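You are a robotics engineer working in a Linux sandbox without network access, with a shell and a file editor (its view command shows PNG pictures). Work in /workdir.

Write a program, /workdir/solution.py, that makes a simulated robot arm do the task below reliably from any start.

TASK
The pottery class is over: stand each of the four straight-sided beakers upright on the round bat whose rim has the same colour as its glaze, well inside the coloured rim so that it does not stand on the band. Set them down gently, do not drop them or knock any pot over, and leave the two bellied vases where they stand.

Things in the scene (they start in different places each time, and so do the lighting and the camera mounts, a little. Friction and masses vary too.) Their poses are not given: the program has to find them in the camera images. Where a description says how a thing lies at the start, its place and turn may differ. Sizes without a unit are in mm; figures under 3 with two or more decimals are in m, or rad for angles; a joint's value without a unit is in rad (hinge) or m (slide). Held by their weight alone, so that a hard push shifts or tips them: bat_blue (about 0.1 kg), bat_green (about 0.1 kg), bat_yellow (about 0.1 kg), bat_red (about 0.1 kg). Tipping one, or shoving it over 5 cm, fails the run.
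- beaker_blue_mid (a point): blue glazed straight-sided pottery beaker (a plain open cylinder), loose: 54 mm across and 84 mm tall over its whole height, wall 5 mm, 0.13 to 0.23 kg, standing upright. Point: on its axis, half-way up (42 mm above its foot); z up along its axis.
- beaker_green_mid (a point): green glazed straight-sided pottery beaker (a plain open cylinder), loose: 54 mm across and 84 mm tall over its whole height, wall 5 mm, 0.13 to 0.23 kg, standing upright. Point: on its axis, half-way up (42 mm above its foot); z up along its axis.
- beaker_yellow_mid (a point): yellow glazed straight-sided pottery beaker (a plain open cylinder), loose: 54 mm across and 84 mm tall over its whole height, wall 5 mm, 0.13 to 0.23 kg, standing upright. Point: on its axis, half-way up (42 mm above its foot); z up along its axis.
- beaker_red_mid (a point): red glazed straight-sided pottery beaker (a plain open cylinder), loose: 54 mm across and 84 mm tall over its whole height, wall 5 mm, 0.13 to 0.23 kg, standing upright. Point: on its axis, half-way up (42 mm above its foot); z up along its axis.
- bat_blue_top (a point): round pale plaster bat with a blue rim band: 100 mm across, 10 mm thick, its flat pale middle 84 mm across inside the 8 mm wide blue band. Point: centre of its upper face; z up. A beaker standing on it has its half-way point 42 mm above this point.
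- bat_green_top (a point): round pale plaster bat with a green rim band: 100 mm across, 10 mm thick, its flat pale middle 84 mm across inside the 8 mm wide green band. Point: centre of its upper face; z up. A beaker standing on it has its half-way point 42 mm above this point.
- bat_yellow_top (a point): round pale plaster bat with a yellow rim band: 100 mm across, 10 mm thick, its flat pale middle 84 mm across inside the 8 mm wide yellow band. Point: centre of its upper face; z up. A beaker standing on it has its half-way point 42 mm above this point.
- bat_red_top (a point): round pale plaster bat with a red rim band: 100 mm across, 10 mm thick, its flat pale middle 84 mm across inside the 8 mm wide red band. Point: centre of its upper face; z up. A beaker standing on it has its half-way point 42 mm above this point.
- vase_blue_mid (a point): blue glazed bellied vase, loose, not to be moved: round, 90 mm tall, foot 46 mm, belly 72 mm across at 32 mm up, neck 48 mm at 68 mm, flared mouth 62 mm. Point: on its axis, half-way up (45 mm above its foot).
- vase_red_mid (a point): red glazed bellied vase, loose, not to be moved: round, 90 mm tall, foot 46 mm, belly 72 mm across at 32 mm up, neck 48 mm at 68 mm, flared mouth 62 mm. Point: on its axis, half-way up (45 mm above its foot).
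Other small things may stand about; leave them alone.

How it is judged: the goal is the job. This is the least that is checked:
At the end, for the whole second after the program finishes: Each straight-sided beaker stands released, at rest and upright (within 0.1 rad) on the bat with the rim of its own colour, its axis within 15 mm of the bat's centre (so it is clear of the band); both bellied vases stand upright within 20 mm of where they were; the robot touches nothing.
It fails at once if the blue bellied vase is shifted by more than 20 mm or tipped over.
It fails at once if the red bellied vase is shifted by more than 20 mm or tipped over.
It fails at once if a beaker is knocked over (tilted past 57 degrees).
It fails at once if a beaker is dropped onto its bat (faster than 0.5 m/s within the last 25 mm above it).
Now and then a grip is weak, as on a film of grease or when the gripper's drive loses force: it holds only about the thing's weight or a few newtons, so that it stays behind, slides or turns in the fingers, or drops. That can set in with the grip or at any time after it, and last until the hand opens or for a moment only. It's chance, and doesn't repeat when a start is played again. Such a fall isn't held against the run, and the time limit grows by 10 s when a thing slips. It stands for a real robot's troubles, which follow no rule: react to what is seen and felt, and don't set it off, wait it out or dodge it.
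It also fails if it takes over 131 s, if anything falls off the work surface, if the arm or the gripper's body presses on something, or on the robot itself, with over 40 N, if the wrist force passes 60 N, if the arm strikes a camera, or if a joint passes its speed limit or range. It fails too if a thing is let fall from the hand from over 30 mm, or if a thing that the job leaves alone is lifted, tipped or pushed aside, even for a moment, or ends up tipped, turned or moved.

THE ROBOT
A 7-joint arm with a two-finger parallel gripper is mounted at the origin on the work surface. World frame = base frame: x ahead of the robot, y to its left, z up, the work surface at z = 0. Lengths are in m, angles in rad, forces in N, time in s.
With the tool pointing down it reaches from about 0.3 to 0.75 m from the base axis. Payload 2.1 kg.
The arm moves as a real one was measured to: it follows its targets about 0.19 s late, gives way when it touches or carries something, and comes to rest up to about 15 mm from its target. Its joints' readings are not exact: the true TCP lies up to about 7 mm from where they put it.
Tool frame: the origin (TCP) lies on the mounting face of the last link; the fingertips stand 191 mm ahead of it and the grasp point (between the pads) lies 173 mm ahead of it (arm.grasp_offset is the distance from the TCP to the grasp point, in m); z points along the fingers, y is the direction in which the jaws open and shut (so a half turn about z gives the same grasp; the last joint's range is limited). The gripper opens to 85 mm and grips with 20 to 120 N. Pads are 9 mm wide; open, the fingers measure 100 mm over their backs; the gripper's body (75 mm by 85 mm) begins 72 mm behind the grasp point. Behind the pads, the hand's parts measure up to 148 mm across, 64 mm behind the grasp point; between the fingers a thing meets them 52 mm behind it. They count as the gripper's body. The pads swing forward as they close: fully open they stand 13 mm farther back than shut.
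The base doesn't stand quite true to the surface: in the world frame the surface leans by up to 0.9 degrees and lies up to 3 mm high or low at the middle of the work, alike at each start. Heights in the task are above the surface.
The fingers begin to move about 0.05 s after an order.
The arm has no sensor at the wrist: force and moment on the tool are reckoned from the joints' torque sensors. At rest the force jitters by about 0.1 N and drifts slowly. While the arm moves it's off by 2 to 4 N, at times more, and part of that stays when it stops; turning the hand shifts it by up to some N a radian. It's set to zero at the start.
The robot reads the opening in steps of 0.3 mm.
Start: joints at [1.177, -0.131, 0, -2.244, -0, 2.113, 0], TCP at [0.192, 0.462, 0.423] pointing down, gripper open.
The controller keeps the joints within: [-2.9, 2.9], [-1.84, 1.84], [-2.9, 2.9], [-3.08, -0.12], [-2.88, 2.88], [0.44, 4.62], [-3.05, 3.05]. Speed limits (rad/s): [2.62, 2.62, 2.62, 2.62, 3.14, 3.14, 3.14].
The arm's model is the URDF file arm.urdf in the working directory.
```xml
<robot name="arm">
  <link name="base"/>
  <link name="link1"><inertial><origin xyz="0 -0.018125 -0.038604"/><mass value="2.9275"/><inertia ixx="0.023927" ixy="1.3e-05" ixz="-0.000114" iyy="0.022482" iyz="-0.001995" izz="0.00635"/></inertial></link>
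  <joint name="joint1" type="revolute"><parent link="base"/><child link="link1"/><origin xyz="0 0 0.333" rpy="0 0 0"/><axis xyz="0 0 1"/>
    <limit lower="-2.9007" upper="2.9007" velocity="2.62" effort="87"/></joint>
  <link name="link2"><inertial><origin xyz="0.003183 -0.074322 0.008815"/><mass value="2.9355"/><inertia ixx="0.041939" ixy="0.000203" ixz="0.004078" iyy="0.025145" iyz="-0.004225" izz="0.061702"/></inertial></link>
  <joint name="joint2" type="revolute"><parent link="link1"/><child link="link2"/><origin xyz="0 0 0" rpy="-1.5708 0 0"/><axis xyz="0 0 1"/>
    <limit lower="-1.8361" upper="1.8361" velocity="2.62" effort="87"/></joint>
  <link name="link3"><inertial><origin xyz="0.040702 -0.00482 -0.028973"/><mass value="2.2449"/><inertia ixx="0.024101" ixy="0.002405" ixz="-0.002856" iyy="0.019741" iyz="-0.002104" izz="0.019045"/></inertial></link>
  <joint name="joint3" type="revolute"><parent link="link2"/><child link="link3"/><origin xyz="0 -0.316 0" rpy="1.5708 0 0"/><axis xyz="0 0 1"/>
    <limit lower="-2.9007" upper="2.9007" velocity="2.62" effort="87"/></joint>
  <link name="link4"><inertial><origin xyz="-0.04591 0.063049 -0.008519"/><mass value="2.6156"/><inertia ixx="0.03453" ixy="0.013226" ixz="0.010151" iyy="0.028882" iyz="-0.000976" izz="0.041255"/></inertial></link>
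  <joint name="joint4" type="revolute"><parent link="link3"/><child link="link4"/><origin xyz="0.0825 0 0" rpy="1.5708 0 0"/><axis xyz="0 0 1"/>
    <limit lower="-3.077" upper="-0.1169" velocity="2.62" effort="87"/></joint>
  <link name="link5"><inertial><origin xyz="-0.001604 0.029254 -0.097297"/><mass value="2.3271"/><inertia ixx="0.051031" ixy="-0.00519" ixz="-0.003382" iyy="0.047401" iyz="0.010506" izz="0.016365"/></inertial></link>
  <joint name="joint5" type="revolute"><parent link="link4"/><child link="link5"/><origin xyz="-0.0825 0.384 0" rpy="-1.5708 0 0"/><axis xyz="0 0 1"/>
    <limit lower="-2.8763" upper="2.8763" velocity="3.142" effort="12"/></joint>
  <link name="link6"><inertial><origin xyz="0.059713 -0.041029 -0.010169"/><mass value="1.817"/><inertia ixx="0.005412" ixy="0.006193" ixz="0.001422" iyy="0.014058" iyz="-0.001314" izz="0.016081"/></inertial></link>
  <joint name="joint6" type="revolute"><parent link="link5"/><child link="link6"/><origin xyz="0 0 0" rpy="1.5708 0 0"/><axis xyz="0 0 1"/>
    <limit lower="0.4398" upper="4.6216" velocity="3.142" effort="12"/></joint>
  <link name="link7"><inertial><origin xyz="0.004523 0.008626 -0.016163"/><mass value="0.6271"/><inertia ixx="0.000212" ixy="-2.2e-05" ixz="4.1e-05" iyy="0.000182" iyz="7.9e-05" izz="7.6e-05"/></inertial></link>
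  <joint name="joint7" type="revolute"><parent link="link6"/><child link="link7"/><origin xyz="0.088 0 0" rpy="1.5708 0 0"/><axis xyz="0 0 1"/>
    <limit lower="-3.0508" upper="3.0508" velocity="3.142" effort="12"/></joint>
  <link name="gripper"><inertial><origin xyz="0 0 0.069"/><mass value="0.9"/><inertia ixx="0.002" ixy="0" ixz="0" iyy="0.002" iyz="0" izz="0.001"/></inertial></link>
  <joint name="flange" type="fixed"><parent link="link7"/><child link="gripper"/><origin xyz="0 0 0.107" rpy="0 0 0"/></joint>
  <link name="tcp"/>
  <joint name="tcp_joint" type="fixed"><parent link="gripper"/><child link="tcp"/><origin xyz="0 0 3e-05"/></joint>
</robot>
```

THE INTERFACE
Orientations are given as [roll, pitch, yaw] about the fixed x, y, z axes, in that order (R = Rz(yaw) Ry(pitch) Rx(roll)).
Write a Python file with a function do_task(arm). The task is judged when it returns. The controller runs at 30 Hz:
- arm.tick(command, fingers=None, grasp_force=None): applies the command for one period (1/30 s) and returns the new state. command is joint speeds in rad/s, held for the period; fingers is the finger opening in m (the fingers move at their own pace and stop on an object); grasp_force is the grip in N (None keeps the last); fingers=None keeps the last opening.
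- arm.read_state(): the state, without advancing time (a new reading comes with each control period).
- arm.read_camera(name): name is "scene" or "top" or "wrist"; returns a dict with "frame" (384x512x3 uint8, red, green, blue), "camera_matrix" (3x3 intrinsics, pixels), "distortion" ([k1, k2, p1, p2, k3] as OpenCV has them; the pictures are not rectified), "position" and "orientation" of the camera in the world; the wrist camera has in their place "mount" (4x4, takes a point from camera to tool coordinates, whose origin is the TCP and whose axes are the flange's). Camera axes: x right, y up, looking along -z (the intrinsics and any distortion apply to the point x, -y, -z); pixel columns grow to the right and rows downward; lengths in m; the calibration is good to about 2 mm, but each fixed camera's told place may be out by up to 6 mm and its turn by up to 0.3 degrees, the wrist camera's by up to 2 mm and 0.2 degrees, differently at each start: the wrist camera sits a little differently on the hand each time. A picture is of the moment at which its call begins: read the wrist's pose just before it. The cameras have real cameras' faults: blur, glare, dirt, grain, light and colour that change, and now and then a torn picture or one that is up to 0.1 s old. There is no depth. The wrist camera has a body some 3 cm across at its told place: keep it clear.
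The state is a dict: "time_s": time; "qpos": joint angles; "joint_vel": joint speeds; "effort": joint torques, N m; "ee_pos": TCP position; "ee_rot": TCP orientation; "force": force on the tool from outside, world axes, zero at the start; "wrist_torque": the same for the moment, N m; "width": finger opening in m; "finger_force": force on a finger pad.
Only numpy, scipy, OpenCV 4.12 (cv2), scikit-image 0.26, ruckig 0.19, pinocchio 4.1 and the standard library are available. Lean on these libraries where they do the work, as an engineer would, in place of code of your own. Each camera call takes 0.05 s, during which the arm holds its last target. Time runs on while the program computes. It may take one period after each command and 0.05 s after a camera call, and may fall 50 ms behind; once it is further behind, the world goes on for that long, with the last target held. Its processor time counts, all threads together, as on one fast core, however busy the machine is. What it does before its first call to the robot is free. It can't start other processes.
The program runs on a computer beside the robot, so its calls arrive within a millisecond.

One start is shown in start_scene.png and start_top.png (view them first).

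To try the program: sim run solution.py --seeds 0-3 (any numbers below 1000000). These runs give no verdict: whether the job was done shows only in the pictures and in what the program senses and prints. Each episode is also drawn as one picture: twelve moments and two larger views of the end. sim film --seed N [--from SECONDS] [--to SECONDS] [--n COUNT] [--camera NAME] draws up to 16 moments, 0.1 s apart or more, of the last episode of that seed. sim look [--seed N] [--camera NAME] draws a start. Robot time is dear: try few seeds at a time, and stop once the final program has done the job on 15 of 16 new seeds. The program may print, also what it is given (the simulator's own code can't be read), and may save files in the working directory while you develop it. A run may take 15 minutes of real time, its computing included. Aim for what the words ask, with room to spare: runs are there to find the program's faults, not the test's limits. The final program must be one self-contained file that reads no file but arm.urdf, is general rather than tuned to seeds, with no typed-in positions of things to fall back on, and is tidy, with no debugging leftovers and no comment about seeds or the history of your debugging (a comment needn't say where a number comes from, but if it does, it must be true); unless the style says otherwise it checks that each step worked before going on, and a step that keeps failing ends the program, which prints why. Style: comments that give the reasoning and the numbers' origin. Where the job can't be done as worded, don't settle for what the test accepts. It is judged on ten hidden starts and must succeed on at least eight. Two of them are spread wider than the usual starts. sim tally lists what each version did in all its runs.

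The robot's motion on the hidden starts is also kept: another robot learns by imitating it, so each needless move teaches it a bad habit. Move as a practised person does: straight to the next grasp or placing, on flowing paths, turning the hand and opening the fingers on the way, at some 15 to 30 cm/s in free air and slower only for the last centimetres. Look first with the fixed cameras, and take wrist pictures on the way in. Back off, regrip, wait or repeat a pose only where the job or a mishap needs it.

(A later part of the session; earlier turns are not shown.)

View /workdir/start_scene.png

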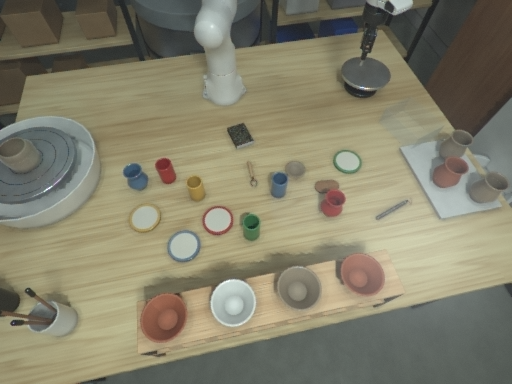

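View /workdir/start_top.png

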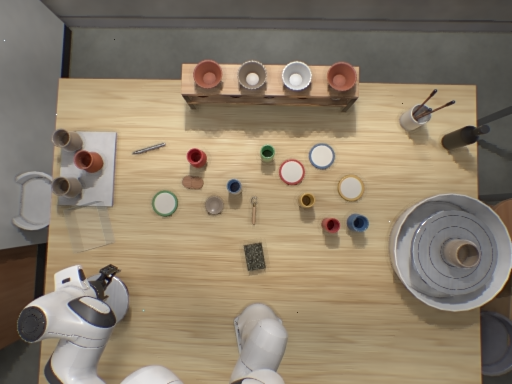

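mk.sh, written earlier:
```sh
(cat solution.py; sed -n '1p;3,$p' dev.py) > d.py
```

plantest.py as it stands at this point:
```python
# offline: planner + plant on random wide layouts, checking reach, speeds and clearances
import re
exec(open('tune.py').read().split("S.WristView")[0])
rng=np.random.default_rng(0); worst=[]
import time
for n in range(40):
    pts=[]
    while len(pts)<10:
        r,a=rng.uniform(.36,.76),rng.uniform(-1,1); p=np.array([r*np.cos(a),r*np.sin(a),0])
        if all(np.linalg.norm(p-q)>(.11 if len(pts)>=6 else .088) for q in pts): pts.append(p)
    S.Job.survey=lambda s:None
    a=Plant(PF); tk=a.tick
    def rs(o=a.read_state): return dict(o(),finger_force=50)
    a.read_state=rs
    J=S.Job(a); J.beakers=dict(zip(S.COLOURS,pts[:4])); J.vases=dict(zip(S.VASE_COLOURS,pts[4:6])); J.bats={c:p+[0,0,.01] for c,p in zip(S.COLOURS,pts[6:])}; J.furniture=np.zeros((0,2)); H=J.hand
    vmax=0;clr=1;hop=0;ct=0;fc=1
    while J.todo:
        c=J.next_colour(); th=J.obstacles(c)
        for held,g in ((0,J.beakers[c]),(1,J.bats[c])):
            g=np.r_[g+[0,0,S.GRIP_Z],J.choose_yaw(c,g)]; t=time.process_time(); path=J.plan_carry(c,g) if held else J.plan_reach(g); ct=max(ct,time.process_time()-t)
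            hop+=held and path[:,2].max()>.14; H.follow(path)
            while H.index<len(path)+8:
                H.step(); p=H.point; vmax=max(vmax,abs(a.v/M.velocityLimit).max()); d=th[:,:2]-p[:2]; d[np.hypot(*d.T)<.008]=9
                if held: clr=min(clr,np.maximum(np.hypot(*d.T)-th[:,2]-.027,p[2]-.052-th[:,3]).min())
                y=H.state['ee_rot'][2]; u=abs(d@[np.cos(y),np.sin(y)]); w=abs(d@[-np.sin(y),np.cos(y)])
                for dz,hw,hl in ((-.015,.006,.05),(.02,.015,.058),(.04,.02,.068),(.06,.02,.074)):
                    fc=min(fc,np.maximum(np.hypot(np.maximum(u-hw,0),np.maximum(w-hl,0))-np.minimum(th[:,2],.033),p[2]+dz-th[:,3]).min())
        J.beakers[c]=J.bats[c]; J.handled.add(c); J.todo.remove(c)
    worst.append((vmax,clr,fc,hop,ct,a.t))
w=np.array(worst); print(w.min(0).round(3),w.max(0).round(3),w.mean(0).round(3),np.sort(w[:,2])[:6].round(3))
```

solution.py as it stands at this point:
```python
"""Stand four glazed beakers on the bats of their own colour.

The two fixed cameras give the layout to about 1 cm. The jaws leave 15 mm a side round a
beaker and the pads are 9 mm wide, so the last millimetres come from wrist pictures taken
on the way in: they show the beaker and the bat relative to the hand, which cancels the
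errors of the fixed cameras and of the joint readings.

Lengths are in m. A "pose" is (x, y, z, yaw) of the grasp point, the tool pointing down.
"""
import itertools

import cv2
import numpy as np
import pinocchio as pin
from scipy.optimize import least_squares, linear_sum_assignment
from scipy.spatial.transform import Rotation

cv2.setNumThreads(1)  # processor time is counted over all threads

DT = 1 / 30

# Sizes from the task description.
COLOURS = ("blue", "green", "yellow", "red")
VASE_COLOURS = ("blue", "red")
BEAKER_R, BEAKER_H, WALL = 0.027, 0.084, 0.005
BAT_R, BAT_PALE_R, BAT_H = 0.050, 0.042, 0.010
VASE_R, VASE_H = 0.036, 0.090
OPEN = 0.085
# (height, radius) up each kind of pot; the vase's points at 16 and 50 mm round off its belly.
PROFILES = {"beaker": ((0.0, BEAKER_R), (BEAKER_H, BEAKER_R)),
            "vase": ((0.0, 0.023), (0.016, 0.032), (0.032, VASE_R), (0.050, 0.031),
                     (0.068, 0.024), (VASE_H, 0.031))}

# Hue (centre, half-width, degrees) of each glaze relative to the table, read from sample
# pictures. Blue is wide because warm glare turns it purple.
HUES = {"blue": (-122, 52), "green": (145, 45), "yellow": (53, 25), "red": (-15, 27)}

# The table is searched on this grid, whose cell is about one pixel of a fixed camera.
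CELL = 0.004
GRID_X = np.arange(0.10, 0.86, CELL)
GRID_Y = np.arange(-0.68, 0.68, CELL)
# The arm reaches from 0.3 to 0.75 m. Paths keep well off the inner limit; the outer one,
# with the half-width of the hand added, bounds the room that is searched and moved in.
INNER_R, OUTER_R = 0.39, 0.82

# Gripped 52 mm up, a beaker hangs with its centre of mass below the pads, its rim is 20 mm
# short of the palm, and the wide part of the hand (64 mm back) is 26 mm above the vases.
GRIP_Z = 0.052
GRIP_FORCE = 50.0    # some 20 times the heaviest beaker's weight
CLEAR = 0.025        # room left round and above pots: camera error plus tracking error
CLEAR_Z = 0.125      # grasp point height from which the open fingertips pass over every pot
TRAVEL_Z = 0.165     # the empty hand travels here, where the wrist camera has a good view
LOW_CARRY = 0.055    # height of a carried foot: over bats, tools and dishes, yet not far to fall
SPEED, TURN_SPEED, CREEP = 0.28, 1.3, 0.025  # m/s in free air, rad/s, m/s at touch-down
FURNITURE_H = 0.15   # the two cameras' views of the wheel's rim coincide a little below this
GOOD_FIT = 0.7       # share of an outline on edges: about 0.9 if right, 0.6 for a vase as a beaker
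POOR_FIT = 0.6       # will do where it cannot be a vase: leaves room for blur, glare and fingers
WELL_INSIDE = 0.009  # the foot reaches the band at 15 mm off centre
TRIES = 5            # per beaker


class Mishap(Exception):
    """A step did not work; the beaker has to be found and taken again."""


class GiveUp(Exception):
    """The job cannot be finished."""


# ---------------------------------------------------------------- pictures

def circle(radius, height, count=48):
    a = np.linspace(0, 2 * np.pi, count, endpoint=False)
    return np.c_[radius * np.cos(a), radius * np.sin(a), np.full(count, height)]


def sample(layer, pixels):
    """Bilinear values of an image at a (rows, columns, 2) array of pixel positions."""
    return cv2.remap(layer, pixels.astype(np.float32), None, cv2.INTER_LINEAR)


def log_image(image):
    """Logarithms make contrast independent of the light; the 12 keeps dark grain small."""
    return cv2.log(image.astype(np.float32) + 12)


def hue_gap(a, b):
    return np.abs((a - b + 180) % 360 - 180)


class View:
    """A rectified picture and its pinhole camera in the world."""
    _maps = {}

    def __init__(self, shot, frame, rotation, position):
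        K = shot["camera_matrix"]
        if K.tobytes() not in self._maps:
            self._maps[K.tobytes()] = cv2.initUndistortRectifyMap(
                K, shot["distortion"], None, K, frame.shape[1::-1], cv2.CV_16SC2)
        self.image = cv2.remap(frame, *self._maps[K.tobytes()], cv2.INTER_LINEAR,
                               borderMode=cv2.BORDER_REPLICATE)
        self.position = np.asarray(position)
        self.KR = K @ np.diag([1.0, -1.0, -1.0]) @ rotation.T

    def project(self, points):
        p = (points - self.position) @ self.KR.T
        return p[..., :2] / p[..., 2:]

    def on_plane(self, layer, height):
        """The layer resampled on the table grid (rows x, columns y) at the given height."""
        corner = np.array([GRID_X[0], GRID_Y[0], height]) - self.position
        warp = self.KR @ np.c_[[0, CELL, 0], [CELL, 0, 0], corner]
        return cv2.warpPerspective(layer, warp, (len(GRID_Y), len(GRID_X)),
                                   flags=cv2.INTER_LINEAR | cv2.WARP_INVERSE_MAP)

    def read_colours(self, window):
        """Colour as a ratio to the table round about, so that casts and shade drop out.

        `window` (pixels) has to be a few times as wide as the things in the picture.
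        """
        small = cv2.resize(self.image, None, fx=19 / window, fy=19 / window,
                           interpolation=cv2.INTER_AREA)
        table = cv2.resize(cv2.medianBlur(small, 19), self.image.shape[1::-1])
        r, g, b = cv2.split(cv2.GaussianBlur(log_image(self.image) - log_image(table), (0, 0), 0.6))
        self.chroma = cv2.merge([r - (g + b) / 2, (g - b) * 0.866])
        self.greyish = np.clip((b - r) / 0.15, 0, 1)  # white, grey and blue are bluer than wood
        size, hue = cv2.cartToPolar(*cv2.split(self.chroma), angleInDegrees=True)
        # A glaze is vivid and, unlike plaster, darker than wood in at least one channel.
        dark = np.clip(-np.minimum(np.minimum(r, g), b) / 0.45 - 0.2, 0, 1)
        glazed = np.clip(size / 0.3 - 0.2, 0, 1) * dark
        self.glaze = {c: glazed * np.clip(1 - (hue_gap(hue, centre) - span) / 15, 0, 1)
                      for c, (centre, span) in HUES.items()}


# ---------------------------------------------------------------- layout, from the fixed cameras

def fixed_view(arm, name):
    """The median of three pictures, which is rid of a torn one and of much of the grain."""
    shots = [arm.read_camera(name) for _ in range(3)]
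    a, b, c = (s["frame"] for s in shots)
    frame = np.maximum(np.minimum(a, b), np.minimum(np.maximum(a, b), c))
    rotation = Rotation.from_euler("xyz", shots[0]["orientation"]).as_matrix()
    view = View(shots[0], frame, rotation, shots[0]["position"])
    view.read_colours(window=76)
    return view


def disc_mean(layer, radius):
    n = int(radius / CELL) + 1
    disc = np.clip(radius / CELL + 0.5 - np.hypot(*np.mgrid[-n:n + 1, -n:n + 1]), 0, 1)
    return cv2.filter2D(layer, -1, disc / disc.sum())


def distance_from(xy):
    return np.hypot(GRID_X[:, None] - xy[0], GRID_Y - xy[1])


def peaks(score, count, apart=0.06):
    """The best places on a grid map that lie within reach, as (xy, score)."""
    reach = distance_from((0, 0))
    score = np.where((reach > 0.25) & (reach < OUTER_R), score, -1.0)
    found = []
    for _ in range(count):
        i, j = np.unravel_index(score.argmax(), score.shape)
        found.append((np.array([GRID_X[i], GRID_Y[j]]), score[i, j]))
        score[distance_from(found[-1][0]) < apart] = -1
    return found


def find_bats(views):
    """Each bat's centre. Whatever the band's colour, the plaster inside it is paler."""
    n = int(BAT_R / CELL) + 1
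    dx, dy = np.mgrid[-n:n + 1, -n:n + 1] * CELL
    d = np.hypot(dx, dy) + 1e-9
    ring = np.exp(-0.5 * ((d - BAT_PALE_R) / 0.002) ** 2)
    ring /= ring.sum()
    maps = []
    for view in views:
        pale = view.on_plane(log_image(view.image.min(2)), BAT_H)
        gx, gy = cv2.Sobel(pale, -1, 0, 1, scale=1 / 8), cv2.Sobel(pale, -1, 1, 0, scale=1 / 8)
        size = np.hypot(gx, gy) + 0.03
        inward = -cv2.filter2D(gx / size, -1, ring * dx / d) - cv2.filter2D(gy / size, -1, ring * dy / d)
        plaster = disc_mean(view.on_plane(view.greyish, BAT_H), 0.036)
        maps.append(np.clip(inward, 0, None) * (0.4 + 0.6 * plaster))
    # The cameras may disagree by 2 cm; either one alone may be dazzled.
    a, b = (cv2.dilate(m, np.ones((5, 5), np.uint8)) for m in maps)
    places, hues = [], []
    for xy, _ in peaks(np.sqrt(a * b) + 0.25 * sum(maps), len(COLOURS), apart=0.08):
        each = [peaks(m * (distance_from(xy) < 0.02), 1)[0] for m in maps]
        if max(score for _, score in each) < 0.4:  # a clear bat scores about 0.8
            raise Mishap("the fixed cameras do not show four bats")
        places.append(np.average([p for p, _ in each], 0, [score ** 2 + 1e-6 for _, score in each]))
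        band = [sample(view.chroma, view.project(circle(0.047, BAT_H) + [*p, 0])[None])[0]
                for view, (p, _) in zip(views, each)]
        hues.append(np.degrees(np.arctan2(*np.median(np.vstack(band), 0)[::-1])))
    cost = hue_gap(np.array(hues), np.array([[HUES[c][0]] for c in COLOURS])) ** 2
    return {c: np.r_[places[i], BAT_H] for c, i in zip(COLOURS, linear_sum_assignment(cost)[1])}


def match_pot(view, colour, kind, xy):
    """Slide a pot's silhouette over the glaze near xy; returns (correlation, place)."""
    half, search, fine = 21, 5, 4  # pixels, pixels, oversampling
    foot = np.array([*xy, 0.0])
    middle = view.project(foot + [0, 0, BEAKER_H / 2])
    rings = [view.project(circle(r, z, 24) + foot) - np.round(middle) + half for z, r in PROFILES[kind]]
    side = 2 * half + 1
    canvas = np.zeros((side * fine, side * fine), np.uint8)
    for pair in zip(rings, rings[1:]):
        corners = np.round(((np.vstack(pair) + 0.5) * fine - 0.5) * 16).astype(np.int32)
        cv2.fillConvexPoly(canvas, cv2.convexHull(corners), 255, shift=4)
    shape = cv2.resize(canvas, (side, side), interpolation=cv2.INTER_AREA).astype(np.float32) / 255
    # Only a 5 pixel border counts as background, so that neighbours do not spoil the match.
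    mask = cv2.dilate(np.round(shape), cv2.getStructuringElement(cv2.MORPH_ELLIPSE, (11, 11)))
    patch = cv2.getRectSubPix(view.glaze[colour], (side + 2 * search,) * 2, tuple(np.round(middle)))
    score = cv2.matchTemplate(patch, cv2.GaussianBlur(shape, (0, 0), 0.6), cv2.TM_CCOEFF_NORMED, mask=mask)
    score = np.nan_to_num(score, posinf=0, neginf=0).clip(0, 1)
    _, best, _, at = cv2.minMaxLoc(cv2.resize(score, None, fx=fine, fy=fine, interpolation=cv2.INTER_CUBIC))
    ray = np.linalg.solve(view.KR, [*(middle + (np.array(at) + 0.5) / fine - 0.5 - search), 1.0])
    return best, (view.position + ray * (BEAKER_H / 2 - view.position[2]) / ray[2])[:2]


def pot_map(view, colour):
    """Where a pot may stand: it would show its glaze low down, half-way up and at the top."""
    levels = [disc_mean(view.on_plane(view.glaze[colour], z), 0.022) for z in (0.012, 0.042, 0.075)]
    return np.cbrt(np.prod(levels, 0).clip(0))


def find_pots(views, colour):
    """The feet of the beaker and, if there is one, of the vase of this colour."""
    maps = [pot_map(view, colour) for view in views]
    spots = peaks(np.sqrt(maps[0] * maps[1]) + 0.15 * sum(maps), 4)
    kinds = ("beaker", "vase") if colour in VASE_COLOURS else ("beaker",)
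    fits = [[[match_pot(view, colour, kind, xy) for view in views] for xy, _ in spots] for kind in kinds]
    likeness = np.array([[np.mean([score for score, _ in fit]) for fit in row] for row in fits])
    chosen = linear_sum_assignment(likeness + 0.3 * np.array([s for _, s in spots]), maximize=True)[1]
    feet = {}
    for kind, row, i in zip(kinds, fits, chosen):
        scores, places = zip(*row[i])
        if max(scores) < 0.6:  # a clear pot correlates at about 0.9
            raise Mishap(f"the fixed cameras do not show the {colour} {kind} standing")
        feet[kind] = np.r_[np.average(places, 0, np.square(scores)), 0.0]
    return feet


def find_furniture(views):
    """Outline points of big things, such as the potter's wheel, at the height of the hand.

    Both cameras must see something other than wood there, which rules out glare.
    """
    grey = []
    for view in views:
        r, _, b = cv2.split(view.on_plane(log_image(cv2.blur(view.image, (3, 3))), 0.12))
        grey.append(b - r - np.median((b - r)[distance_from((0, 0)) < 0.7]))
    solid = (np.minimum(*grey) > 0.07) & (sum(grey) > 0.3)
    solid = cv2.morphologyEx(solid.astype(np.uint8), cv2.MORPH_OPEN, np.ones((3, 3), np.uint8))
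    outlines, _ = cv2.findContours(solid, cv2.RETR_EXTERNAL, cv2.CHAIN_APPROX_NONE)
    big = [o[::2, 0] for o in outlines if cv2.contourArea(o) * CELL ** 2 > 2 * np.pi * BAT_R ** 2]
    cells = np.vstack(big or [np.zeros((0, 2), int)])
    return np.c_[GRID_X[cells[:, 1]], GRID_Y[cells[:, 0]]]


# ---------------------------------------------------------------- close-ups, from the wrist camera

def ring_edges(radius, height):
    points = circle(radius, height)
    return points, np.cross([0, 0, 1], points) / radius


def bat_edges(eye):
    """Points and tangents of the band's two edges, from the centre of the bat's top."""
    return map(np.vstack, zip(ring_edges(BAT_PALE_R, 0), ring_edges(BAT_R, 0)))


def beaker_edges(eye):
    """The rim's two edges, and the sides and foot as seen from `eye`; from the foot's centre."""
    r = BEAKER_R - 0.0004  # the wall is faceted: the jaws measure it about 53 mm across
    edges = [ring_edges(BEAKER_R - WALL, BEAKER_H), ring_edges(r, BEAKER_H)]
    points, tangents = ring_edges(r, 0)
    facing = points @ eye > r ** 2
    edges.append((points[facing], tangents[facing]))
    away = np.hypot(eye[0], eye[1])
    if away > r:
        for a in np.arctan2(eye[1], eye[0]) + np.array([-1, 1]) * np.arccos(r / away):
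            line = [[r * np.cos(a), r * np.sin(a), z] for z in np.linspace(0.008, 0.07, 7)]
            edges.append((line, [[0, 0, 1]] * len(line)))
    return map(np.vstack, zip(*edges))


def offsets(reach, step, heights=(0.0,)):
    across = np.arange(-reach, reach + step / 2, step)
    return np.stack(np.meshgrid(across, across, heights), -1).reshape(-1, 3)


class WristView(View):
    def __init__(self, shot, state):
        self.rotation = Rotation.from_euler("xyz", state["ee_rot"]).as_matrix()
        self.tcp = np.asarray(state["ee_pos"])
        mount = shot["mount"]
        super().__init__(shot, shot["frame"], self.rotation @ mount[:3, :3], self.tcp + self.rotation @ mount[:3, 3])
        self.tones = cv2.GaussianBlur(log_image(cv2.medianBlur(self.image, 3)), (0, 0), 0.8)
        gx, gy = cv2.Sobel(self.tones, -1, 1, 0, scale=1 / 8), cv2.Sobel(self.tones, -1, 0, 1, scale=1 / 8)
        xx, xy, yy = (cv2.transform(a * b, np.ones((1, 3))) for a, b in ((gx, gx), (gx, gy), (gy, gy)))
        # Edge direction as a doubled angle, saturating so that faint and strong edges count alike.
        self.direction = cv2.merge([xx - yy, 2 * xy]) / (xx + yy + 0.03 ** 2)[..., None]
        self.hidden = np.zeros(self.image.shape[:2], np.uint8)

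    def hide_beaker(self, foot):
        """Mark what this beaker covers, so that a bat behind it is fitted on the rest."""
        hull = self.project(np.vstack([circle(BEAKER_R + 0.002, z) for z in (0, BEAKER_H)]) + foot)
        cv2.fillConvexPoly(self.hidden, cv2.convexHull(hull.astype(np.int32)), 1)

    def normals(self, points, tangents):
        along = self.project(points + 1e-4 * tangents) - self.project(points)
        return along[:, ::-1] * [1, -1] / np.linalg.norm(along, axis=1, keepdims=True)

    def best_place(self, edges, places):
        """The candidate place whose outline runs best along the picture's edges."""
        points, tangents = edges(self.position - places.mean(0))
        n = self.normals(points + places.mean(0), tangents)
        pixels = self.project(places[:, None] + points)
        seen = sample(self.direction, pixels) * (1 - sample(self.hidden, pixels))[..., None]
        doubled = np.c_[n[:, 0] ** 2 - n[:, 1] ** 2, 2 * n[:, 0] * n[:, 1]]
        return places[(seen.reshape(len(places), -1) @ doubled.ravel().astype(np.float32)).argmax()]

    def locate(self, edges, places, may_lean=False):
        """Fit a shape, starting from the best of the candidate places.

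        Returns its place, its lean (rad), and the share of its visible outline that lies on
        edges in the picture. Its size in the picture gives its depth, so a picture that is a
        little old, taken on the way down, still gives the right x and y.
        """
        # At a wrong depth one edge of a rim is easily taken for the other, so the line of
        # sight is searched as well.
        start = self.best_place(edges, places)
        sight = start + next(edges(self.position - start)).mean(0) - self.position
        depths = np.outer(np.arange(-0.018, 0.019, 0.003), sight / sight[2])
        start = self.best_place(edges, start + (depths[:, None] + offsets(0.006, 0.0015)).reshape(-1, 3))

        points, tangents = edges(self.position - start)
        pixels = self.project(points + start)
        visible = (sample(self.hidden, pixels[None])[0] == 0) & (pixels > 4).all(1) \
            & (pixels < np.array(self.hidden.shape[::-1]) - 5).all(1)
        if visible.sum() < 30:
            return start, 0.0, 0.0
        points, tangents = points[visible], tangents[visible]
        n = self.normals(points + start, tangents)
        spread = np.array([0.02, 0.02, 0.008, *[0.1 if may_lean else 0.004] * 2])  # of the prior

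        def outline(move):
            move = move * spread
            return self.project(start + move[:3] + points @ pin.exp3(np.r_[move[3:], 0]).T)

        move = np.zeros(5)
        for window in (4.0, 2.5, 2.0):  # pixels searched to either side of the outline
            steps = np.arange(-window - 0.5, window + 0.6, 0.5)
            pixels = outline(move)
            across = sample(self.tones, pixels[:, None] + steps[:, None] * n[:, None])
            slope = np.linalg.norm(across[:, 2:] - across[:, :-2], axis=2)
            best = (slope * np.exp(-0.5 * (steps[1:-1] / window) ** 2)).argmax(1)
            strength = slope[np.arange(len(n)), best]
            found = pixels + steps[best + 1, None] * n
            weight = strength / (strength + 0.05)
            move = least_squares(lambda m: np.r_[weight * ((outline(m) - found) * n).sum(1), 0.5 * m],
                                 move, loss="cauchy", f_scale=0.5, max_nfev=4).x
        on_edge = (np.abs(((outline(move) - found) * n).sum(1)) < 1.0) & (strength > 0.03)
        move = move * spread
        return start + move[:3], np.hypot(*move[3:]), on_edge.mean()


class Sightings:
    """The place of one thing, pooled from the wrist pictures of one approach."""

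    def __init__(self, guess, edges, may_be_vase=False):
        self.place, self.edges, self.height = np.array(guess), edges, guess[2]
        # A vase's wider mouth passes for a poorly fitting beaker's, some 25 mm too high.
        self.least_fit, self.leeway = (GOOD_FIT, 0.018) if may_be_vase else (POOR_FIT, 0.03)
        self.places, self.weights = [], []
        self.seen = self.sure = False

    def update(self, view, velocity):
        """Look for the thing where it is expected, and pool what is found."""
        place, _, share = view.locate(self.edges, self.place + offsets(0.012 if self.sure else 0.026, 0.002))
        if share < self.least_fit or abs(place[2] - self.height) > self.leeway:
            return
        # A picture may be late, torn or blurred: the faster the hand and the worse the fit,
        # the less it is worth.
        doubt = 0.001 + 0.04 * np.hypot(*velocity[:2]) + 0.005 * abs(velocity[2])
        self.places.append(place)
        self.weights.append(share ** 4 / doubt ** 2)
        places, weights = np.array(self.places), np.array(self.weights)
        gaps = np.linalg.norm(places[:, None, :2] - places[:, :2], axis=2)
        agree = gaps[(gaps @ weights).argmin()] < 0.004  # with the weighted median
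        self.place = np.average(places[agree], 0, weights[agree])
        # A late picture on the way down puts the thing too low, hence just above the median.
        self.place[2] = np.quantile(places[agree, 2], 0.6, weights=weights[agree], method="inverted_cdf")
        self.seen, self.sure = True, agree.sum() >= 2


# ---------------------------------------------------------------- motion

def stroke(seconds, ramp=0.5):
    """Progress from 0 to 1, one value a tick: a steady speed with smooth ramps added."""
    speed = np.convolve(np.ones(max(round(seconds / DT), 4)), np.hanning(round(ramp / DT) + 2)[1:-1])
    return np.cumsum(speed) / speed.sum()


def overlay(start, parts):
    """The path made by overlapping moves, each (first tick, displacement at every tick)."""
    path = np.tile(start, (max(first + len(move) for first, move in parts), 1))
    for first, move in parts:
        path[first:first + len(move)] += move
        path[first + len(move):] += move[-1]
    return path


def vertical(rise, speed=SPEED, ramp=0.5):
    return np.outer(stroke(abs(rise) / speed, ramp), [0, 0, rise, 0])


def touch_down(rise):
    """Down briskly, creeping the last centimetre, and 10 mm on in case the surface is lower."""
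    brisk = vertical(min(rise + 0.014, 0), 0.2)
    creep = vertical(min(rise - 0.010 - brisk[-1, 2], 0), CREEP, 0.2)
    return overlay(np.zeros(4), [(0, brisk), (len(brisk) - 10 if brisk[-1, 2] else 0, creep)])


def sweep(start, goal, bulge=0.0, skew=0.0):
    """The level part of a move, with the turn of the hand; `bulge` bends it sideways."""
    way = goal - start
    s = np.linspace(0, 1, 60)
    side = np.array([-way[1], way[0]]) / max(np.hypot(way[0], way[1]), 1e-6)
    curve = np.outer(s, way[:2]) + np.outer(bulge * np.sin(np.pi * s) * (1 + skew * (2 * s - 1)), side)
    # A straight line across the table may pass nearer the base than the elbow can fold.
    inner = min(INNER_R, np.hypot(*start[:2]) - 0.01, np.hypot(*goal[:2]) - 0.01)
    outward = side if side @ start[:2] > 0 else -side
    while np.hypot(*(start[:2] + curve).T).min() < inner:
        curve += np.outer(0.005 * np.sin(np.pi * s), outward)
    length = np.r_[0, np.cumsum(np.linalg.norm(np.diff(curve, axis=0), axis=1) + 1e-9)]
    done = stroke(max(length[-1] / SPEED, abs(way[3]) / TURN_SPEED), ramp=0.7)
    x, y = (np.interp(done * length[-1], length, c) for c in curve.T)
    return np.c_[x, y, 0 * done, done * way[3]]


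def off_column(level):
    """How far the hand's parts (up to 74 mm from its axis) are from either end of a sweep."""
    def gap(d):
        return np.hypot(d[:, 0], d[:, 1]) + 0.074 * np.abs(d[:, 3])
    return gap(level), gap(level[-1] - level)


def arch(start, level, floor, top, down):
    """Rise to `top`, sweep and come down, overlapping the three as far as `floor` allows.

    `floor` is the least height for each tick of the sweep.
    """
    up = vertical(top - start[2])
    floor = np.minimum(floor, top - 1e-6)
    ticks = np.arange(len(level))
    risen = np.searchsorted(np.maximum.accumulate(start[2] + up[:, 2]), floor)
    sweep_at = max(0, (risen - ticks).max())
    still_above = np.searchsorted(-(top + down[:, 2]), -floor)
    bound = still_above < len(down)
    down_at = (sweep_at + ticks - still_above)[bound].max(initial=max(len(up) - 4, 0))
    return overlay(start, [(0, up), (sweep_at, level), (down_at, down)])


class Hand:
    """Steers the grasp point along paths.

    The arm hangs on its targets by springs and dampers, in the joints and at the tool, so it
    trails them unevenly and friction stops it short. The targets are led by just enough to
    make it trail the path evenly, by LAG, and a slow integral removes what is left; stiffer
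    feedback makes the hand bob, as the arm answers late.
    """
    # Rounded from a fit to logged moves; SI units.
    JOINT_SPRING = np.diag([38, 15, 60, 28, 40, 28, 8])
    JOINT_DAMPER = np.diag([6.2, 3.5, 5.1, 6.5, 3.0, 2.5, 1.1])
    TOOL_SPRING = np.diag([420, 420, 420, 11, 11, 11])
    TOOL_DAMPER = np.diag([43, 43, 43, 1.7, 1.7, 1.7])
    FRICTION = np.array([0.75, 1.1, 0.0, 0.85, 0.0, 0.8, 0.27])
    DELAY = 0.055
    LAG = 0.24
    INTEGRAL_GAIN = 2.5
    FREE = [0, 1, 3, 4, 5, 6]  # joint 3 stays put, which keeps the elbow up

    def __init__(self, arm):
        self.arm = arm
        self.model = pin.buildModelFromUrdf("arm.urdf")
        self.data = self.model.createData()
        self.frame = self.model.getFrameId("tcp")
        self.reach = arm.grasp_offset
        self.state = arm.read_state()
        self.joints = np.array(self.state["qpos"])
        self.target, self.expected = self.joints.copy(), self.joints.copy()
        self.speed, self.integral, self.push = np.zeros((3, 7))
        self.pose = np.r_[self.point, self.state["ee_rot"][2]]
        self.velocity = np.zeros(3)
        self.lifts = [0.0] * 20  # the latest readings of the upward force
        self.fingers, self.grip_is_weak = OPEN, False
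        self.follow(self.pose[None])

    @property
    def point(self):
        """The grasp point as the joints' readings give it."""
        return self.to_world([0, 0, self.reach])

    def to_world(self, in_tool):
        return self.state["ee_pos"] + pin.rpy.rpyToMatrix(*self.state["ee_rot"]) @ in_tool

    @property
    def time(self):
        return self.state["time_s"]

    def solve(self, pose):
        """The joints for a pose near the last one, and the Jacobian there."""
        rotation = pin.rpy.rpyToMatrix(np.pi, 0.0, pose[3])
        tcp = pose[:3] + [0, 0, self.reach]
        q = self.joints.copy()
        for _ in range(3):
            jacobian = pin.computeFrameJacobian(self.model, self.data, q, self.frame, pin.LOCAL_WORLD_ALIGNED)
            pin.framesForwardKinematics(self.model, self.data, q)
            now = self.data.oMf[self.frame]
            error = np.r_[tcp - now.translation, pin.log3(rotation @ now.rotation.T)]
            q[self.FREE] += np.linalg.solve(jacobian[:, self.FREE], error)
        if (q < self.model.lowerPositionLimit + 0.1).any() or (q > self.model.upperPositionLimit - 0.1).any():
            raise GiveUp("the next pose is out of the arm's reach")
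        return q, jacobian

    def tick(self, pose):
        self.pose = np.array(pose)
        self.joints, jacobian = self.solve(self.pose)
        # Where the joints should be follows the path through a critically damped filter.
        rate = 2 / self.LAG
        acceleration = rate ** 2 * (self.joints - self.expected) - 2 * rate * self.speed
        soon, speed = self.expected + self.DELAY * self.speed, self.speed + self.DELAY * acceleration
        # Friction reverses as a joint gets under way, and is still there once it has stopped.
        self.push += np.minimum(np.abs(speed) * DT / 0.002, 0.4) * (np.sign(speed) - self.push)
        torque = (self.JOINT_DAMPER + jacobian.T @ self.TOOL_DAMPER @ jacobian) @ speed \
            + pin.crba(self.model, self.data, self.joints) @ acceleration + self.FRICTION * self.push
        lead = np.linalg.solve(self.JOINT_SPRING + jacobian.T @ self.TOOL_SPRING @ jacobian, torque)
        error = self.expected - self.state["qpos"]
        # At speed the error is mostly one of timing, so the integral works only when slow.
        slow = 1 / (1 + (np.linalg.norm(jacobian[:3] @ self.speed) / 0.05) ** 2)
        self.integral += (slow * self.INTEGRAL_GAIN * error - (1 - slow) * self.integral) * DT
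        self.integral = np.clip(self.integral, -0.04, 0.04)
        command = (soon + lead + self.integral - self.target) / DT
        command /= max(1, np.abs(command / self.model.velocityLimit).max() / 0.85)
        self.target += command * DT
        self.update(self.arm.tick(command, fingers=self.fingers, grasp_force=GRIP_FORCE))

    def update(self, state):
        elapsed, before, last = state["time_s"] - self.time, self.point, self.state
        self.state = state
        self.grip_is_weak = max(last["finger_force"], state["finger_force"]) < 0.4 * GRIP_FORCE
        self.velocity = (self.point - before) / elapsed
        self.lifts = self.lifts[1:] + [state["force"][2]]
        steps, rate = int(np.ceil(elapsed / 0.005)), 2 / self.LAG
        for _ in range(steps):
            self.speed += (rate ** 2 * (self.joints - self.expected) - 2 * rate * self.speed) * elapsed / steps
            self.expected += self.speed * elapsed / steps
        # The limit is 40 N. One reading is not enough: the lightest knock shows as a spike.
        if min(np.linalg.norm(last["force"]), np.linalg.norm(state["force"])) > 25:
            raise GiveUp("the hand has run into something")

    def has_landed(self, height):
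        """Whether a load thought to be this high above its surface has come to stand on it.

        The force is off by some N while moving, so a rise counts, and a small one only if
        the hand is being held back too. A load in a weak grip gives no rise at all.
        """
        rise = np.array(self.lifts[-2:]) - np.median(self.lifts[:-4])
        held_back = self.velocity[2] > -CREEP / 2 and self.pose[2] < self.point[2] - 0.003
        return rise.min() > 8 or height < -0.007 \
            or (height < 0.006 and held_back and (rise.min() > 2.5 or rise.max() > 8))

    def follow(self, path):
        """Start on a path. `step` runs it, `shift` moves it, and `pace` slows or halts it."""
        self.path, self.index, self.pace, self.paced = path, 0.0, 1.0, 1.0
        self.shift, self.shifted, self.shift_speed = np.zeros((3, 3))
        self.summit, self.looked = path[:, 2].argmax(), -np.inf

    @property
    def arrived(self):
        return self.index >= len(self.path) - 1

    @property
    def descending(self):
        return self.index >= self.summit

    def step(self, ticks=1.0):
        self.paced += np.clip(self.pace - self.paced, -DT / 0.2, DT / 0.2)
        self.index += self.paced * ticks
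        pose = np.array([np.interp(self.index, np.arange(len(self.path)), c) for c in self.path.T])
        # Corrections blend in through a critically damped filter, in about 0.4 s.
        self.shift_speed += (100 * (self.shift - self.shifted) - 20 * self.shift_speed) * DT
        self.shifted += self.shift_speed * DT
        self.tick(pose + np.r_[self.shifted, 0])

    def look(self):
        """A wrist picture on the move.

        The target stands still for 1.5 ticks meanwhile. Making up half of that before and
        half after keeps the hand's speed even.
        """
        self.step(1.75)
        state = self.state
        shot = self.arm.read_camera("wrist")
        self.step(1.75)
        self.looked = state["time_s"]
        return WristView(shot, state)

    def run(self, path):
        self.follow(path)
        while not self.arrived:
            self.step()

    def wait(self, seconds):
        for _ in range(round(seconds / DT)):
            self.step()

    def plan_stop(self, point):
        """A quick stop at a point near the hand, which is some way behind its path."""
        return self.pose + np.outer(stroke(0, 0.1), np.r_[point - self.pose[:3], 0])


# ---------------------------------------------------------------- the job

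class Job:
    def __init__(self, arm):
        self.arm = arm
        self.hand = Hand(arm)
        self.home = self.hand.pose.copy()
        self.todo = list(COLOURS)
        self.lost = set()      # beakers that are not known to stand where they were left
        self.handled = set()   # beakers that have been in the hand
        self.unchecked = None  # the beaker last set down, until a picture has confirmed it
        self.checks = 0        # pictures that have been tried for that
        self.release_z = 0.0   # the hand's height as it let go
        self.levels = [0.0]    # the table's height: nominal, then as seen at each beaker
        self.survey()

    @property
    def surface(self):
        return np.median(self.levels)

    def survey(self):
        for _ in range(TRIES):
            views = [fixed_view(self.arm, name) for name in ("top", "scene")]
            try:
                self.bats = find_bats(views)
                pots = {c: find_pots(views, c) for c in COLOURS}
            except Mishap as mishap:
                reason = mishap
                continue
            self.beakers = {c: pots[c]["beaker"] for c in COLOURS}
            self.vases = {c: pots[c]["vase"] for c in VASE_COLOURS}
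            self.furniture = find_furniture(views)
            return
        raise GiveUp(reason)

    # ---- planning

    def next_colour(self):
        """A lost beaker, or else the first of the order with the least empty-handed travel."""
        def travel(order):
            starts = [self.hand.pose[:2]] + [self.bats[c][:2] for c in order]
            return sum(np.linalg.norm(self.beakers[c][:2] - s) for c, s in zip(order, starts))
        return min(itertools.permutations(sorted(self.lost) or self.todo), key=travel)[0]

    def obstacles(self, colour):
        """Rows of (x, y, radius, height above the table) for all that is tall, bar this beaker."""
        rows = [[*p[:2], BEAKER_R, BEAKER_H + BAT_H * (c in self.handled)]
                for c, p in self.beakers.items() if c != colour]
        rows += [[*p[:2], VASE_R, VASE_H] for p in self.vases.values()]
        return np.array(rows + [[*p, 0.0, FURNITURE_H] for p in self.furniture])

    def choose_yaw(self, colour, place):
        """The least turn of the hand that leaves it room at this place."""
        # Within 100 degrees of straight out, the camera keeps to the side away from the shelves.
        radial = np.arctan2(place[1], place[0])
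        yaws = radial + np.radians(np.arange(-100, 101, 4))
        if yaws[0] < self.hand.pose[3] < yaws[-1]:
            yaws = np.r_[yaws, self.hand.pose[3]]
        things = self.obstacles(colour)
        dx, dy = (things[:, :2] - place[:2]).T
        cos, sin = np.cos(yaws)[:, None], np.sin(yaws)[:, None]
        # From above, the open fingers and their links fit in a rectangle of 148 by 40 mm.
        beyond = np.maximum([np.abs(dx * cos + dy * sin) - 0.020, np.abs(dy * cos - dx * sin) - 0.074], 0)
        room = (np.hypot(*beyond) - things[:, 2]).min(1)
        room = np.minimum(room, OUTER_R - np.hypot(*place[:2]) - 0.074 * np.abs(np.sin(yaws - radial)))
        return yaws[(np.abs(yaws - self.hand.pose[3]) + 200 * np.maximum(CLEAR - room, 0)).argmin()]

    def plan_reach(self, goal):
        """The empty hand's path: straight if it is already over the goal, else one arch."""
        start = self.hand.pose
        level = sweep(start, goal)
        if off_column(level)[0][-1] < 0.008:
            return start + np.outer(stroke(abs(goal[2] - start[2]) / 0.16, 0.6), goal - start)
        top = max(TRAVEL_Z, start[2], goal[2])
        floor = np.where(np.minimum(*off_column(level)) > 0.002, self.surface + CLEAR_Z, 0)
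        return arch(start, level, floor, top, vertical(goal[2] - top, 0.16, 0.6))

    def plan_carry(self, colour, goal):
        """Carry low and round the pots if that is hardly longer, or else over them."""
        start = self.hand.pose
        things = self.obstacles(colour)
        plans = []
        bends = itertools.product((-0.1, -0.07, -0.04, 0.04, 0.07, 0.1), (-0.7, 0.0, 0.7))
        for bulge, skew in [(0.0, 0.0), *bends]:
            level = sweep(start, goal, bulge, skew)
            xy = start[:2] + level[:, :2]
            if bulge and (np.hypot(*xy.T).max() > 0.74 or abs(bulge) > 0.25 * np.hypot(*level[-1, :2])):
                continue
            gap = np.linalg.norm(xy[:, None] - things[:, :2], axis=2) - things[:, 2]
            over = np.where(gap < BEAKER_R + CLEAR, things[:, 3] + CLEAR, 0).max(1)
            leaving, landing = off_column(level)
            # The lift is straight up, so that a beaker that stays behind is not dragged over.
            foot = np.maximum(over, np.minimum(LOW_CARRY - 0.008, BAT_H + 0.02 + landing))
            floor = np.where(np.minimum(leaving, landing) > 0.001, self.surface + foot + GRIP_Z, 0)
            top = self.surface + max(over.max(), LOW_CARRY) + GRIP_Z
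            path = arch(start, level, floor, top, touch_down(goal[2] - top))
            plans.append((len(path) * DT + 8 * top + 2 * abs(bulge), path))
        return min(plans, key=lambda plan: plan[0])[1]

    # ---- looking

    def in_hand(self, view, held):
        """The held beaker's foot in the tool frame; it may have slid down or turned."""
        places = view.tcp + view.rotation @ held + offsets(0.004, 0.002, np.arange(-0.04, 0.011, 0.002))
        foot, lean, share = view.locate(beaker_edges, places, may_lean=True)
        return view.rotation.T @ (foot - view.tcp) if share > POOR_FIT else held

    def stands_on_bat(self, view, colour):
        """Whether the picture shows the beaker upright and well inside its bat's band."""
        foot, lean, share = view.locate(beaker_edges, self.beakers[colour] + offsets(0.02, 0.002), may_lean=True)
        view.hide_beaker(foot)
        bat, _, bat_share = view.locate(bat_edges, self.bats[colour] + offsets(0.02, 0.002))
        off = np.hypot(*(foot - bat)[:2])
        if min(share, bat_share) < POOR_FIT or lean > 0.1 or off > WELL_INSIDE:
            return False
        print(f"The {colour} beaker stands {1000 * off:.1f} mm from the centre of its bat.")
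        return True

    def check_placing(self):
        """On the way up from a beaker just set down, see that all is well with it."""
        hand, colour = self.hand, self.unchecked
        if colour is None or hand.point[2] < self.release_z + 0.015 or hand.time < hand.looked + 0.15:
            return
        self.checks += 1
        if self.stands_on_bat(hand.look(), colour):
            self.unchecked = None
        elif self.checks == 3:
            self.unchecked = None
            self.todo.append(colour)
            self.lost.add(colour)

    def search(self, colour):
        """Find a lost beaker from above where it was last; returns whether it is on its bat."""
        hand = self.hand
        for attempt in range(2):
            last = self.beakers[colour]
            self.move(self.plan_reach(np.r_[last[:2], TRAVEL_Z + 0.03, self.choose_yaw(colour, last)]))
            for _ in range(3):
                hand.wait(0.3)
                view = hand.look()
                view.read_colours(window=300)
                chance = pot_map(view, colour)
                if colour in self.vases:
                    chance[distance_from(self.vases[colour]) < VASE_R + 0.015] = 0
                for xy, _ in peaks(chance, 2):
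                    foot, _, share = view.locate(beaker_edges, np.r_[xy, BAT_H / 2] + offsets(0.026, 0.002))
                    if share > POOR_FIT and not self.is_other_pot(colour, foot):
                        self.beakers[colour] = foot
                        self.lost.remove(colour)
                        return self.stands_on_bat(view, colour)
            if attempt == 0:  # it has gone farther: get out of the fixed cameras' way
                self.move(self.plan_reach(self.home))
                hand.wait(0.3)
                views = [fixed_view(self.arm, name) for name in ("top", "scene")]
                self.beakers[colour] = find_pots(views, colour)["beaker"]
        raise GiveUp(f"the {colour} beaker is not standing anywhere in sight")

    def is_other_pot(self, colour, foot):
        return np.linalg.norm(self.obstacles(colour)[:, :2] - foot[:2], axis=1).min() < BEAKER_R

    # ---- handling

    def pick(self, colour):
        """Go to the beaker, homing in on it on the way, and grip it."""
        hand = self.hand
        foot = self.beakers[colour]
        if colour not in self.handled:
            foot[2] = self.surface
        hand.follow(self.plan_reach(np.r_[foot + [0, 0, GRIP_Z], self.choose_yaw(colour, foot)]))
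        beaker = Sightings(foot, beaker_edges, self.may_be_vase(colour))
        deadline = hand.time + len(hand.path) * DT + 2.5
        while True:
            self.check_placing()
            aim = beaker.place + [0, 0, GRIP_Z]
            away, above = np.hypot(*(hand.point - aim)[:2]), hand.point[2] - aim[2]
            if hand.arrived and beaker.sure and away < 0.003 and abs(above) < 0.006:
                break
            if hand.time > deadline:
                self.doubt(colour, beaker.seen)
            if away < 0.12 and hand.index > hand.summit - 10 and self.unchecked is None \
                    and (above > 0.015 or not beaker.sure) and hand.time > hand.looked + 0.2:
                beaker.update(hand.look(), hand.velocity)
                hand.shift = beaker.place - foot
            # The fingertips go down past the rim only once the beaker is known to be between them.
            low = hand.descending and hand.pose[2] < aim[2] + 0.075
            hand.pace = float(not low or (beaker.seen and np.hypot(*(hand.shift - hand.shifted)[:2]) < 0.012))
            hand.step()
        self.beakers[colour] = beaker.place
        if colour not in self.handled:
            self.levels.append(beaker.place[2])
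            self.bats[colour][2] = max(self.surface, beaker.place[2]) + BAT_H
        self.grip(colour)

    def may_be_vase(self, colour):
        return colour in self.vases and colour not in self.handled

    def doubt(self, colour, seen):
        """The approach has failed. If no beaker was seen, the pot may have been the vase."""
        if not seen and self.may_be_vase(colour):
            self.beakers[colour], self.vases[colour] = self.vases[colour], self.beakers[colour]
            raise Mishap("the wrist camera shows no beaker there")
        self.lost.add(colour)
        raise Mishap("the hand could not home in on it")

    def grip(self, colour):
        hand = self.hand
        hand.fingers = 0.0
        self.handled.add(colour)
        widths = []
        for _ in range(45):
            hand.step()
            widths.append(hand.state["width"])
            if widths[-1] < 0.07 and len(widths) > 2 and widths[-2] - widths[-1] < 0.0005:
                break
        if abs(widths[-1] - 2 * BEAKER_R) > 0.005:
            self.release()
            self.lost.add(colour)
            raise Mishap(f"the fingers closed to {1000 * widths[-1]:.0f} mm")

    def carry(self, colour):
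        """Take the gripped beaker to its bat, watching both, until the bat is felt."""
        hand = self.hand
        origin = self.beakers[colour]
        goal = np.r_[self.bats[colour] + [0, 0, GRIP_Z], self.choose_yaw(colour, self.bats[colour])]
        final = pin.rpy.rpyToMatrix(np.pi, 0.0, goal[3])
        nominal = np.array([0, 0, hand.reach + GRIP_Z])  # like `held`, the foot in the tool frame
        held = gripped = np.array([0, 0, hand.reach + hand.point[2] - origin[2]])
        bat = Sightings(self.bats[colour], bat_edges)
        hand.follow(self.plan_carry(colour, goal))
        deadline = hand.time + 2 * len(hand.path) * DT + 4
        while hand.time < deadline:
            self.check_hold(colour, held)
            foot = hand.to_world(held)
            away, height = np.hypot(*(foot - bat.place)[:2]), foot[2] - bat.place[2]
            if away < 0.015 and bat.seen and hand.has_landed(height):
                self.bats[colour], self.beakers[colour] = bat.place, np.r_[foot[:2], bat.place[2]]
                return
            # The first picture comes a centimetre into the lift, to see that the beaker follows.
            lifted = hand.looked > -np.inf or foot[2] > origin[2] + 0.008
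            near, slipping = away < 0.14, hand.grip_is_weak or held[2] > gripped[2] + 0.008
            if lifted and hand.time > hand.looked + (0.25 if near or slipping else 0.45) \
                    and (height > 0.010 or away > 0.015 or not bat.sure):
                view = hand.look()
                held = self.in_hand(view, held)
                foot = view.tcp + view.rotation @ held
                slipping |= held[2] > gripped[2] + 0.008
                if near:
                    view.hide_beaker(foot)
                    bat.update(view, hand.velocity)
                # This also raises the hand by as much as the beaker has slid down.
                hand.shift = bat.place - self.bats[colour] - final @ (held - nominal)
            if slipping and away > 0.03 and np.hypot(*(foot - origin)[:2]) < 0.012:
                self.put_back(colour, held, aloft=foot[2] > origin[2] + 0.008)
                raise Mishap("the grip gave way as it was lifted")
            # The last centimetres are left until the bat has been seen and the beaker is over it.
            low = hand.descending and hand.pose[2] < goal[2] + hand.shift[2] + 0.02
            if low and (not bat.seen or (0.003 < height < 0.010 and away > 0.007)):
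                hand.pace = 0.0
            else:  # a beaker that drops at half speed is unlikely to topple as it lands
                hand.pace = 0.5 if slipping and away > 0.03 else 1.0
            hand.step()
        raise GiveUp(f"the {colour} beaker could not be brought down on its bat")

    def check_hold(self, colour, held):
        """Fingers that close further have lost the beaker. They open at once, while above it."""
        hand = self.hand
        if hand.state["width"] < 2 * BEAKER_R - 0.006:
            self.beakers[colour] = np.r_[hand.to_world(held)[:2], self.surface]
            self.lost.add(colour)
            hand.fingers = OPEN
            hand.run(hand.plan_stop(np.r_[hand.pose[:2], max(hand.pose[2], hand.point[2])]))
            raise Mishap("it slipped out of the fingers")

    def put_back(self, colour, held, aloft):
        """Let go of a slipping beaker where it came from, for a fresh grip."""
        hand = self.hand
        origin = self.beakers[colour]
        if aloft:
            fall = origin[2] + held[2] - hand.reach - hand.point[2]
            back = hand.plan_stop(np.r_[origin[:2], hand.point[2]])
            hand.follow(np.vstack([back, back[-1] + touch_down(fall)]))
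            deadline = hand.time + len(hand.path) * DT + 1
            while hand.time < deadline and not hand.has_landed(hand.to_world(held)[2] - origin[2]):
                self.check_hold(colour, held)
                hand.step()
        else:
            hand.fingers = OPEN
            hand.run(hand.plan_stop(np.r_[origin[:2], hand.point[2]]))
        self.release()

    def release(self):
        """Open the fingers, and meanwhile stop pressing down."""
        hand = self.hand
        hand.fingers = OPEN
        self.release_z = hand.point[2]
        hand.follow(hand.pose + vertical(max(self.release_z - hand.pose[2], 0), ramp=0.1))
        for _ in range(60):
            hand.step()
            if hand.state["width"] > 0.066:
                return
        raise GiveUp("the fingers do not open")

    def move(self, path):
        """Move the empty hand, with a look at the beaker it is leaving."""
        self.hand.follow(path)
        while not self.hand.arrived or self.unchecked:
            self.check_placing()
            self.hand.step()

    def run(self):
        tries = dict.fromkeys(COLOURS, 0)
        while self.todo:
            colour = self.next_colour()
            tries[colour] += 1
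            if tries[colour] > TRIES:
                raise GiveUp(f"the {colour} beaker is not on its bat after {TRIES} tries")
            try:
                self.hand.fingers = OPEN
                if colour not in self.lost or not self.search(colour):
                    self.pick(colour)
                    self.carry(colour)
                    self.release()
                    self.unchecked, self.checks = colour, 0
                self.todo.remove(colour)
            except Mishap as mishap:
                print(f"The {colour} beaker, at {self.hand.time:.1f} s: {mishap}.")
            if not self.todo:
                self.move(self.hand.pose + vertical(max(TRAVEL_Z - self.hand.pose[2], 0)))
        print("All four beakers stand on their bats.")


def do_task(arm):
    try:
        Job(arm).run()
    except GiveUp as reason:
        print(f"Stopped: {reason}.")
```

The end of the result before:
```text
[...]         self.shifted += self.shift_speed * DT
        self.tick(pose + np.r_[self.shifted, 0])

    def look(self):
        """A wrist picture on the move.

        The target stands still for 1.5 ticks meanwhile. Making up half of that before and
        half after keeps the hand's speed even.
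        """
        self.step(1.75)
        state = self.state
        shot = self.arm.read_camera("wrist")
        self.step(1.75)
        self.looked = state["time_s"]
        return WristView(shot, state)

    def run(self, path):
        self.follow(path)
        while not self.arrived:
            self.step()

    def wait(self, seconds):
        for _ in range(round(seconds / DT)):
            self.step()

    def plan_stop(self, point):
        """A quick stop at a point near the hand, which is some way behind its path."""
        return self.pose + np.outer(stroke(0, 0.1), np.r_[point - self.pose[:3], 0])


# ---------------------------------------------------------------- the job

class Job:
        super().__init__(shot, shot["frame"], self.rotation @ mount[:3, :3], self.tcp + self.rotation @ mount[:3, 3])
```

```bash
cd /workdir; python3 - <<'E'
s=open('solution.py').read()
def rep(a,b):
    global s
    assert s.count(a)==1,(a,s.count(a)); s=s.replace(a,b)
rep("    # Rounded from a fit to logged moves; SI units.\n","    # Based on a fit to logged moves, in SI units. Joints 3 and 5 hardly move in this job,\n    # so their friction is left out.\n")
rep("    DELAY = 0.055\n    LAG = 0.24\n    INTEGRAL_GAIN = 2.5\n","    DELAY = 0.055        # s before the arm starts to answer, from the same fit\n    LAG = 0.24           # s; a little over the arm's own 0.19, so the targets need little lead\n    INTEGRAL_GAIN = 2.5  # 1/s\n")
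rep("< 0.4:  # a clear bat","< 0.3:  # a clear bat")
rep("max(scores) < 0.6:","max(scores) < 0.5:")
rep('''        super().__init__(shot, shot["frame"], self.rotation @ mount[:3, :3], self.tcp + self.rotation @ mount[:3, 3])''','''        super().__init__(shot, shot["frame"], self.rotation @ mount[:3, :3],
                         self.tcp + self.rotation @ mount[:3, 3])''')
rep('''class WristView(View):
''','''class WristView(View):
    """A wrist picture, placed in the world by the joints' readings as it was taken."""

''')
rep('''class Job:
''','''class Job:
    """Beakers and vases are kept by their feet, bats by the centres of their tops."""

''')
rep('''        self.integral = np.clip(self.integral, -0.04, 0.04)
''','''        self.integral = np.clip(self.integral, -0.04, 0.04)  # about twice friction's dead band
''')
rep('''        self.grip_is_weak = max(''','''        # A sound grip reads a little over GRIP_FORCE; a failing drive read under 12 N.
        self.grip_is_weak = max(''')
rep("# A sound grip reads a little over GRIP_FORCE; a failing drive read under 12 N.","# A sound grip reads a little over GRIP_FORCE on the pad.")
open('solution.py','w').write(s)
s=open('plantest.py').read()
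s=s.replace("                    fc=min(fc,np.maximum(","                    o=fc;fc=min(fc,np.maximum(").replace("        J.beakers[c]=J.bats[c]","                    if fc<o and fc<.006: info=(n,held,round(fc,4),(1000*(p-g[:3])).round(),(1000*(p-path[0,:3])).round(),dz,(1000*np.c_[u,w])[np.hypot(u,w)<.13].round().tolist())\n        J.beakers[c]=J.bats[c]").replace("    worst.append","    if fc<.006: print(info)\n    worst.append")
open('plantest.py','w').write(s)
E
OMP_NUM_THREADS=1 python3 plantest.py; sh mk.sh;  (cat d.py inj.py; echo "PLAN={1:('stay',0),3:('weak',.45),5:('stay',.1)}") > di.py; sim run di.py --seeds 15 | grep -v "   fit"
```

```text
(17, 1, np.float64(-0.0003), array([ 56., 143.,  46.]), array([-215., -234.,   56.]), -0.015, [[18.0, 74.0]])
(29, 1, np.float64(0.0048), array([ -73., -110.,   46.]), array([46., 75., 56.]), -0.015, [[15.0, 87.0]])
[ 2.8100e-01  1.9000e-02 -0.0000e+00  0.0000e+00  4.0000e-03  2.2533e+01] [4.8600e-01 5.9000e-02 2.9000e-02 3.0000e+00 1.1000e-02 3.2567e+01] [4.0000e-01 2.5000e-02 1.8000e-02 1.1000e+00 7.0000e-03 2.5592e+01] [-0.     0.005  0.008  0.008  0.009  0.009]
seed 15: ran (32.13 s, 0.18 s of it while the program computed)
  peaks (forces smoothed over 0.04 s; joint_speed as a share of its limit): {'wrist_N': 10.82, 'joint_speed': 0.38}
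  printed:
    The red beaker, at 3.9 s: the grip gave way as it was lifted.
    The red beaker stands 3.0 mm from the centre of its bat.
    The yellow beaker, at 12.8 s: the grip gave way as it was lifted.
    The yellow beaker stands 1.9 mm from the centre of its bat.
    The green beaker, at 20.2 s: the grip gave way as it was lifted.
    The green beaker stands 2.8 mm from the centre of its bat.
    The blue beaker stands 1.6 mm from the centre of its bat.
    All four beakers stand on their bats.
    log data/r_17626662.pkl
seed 15 drawn, picture: /workdir/pics/film_40_15.png
1 run
```

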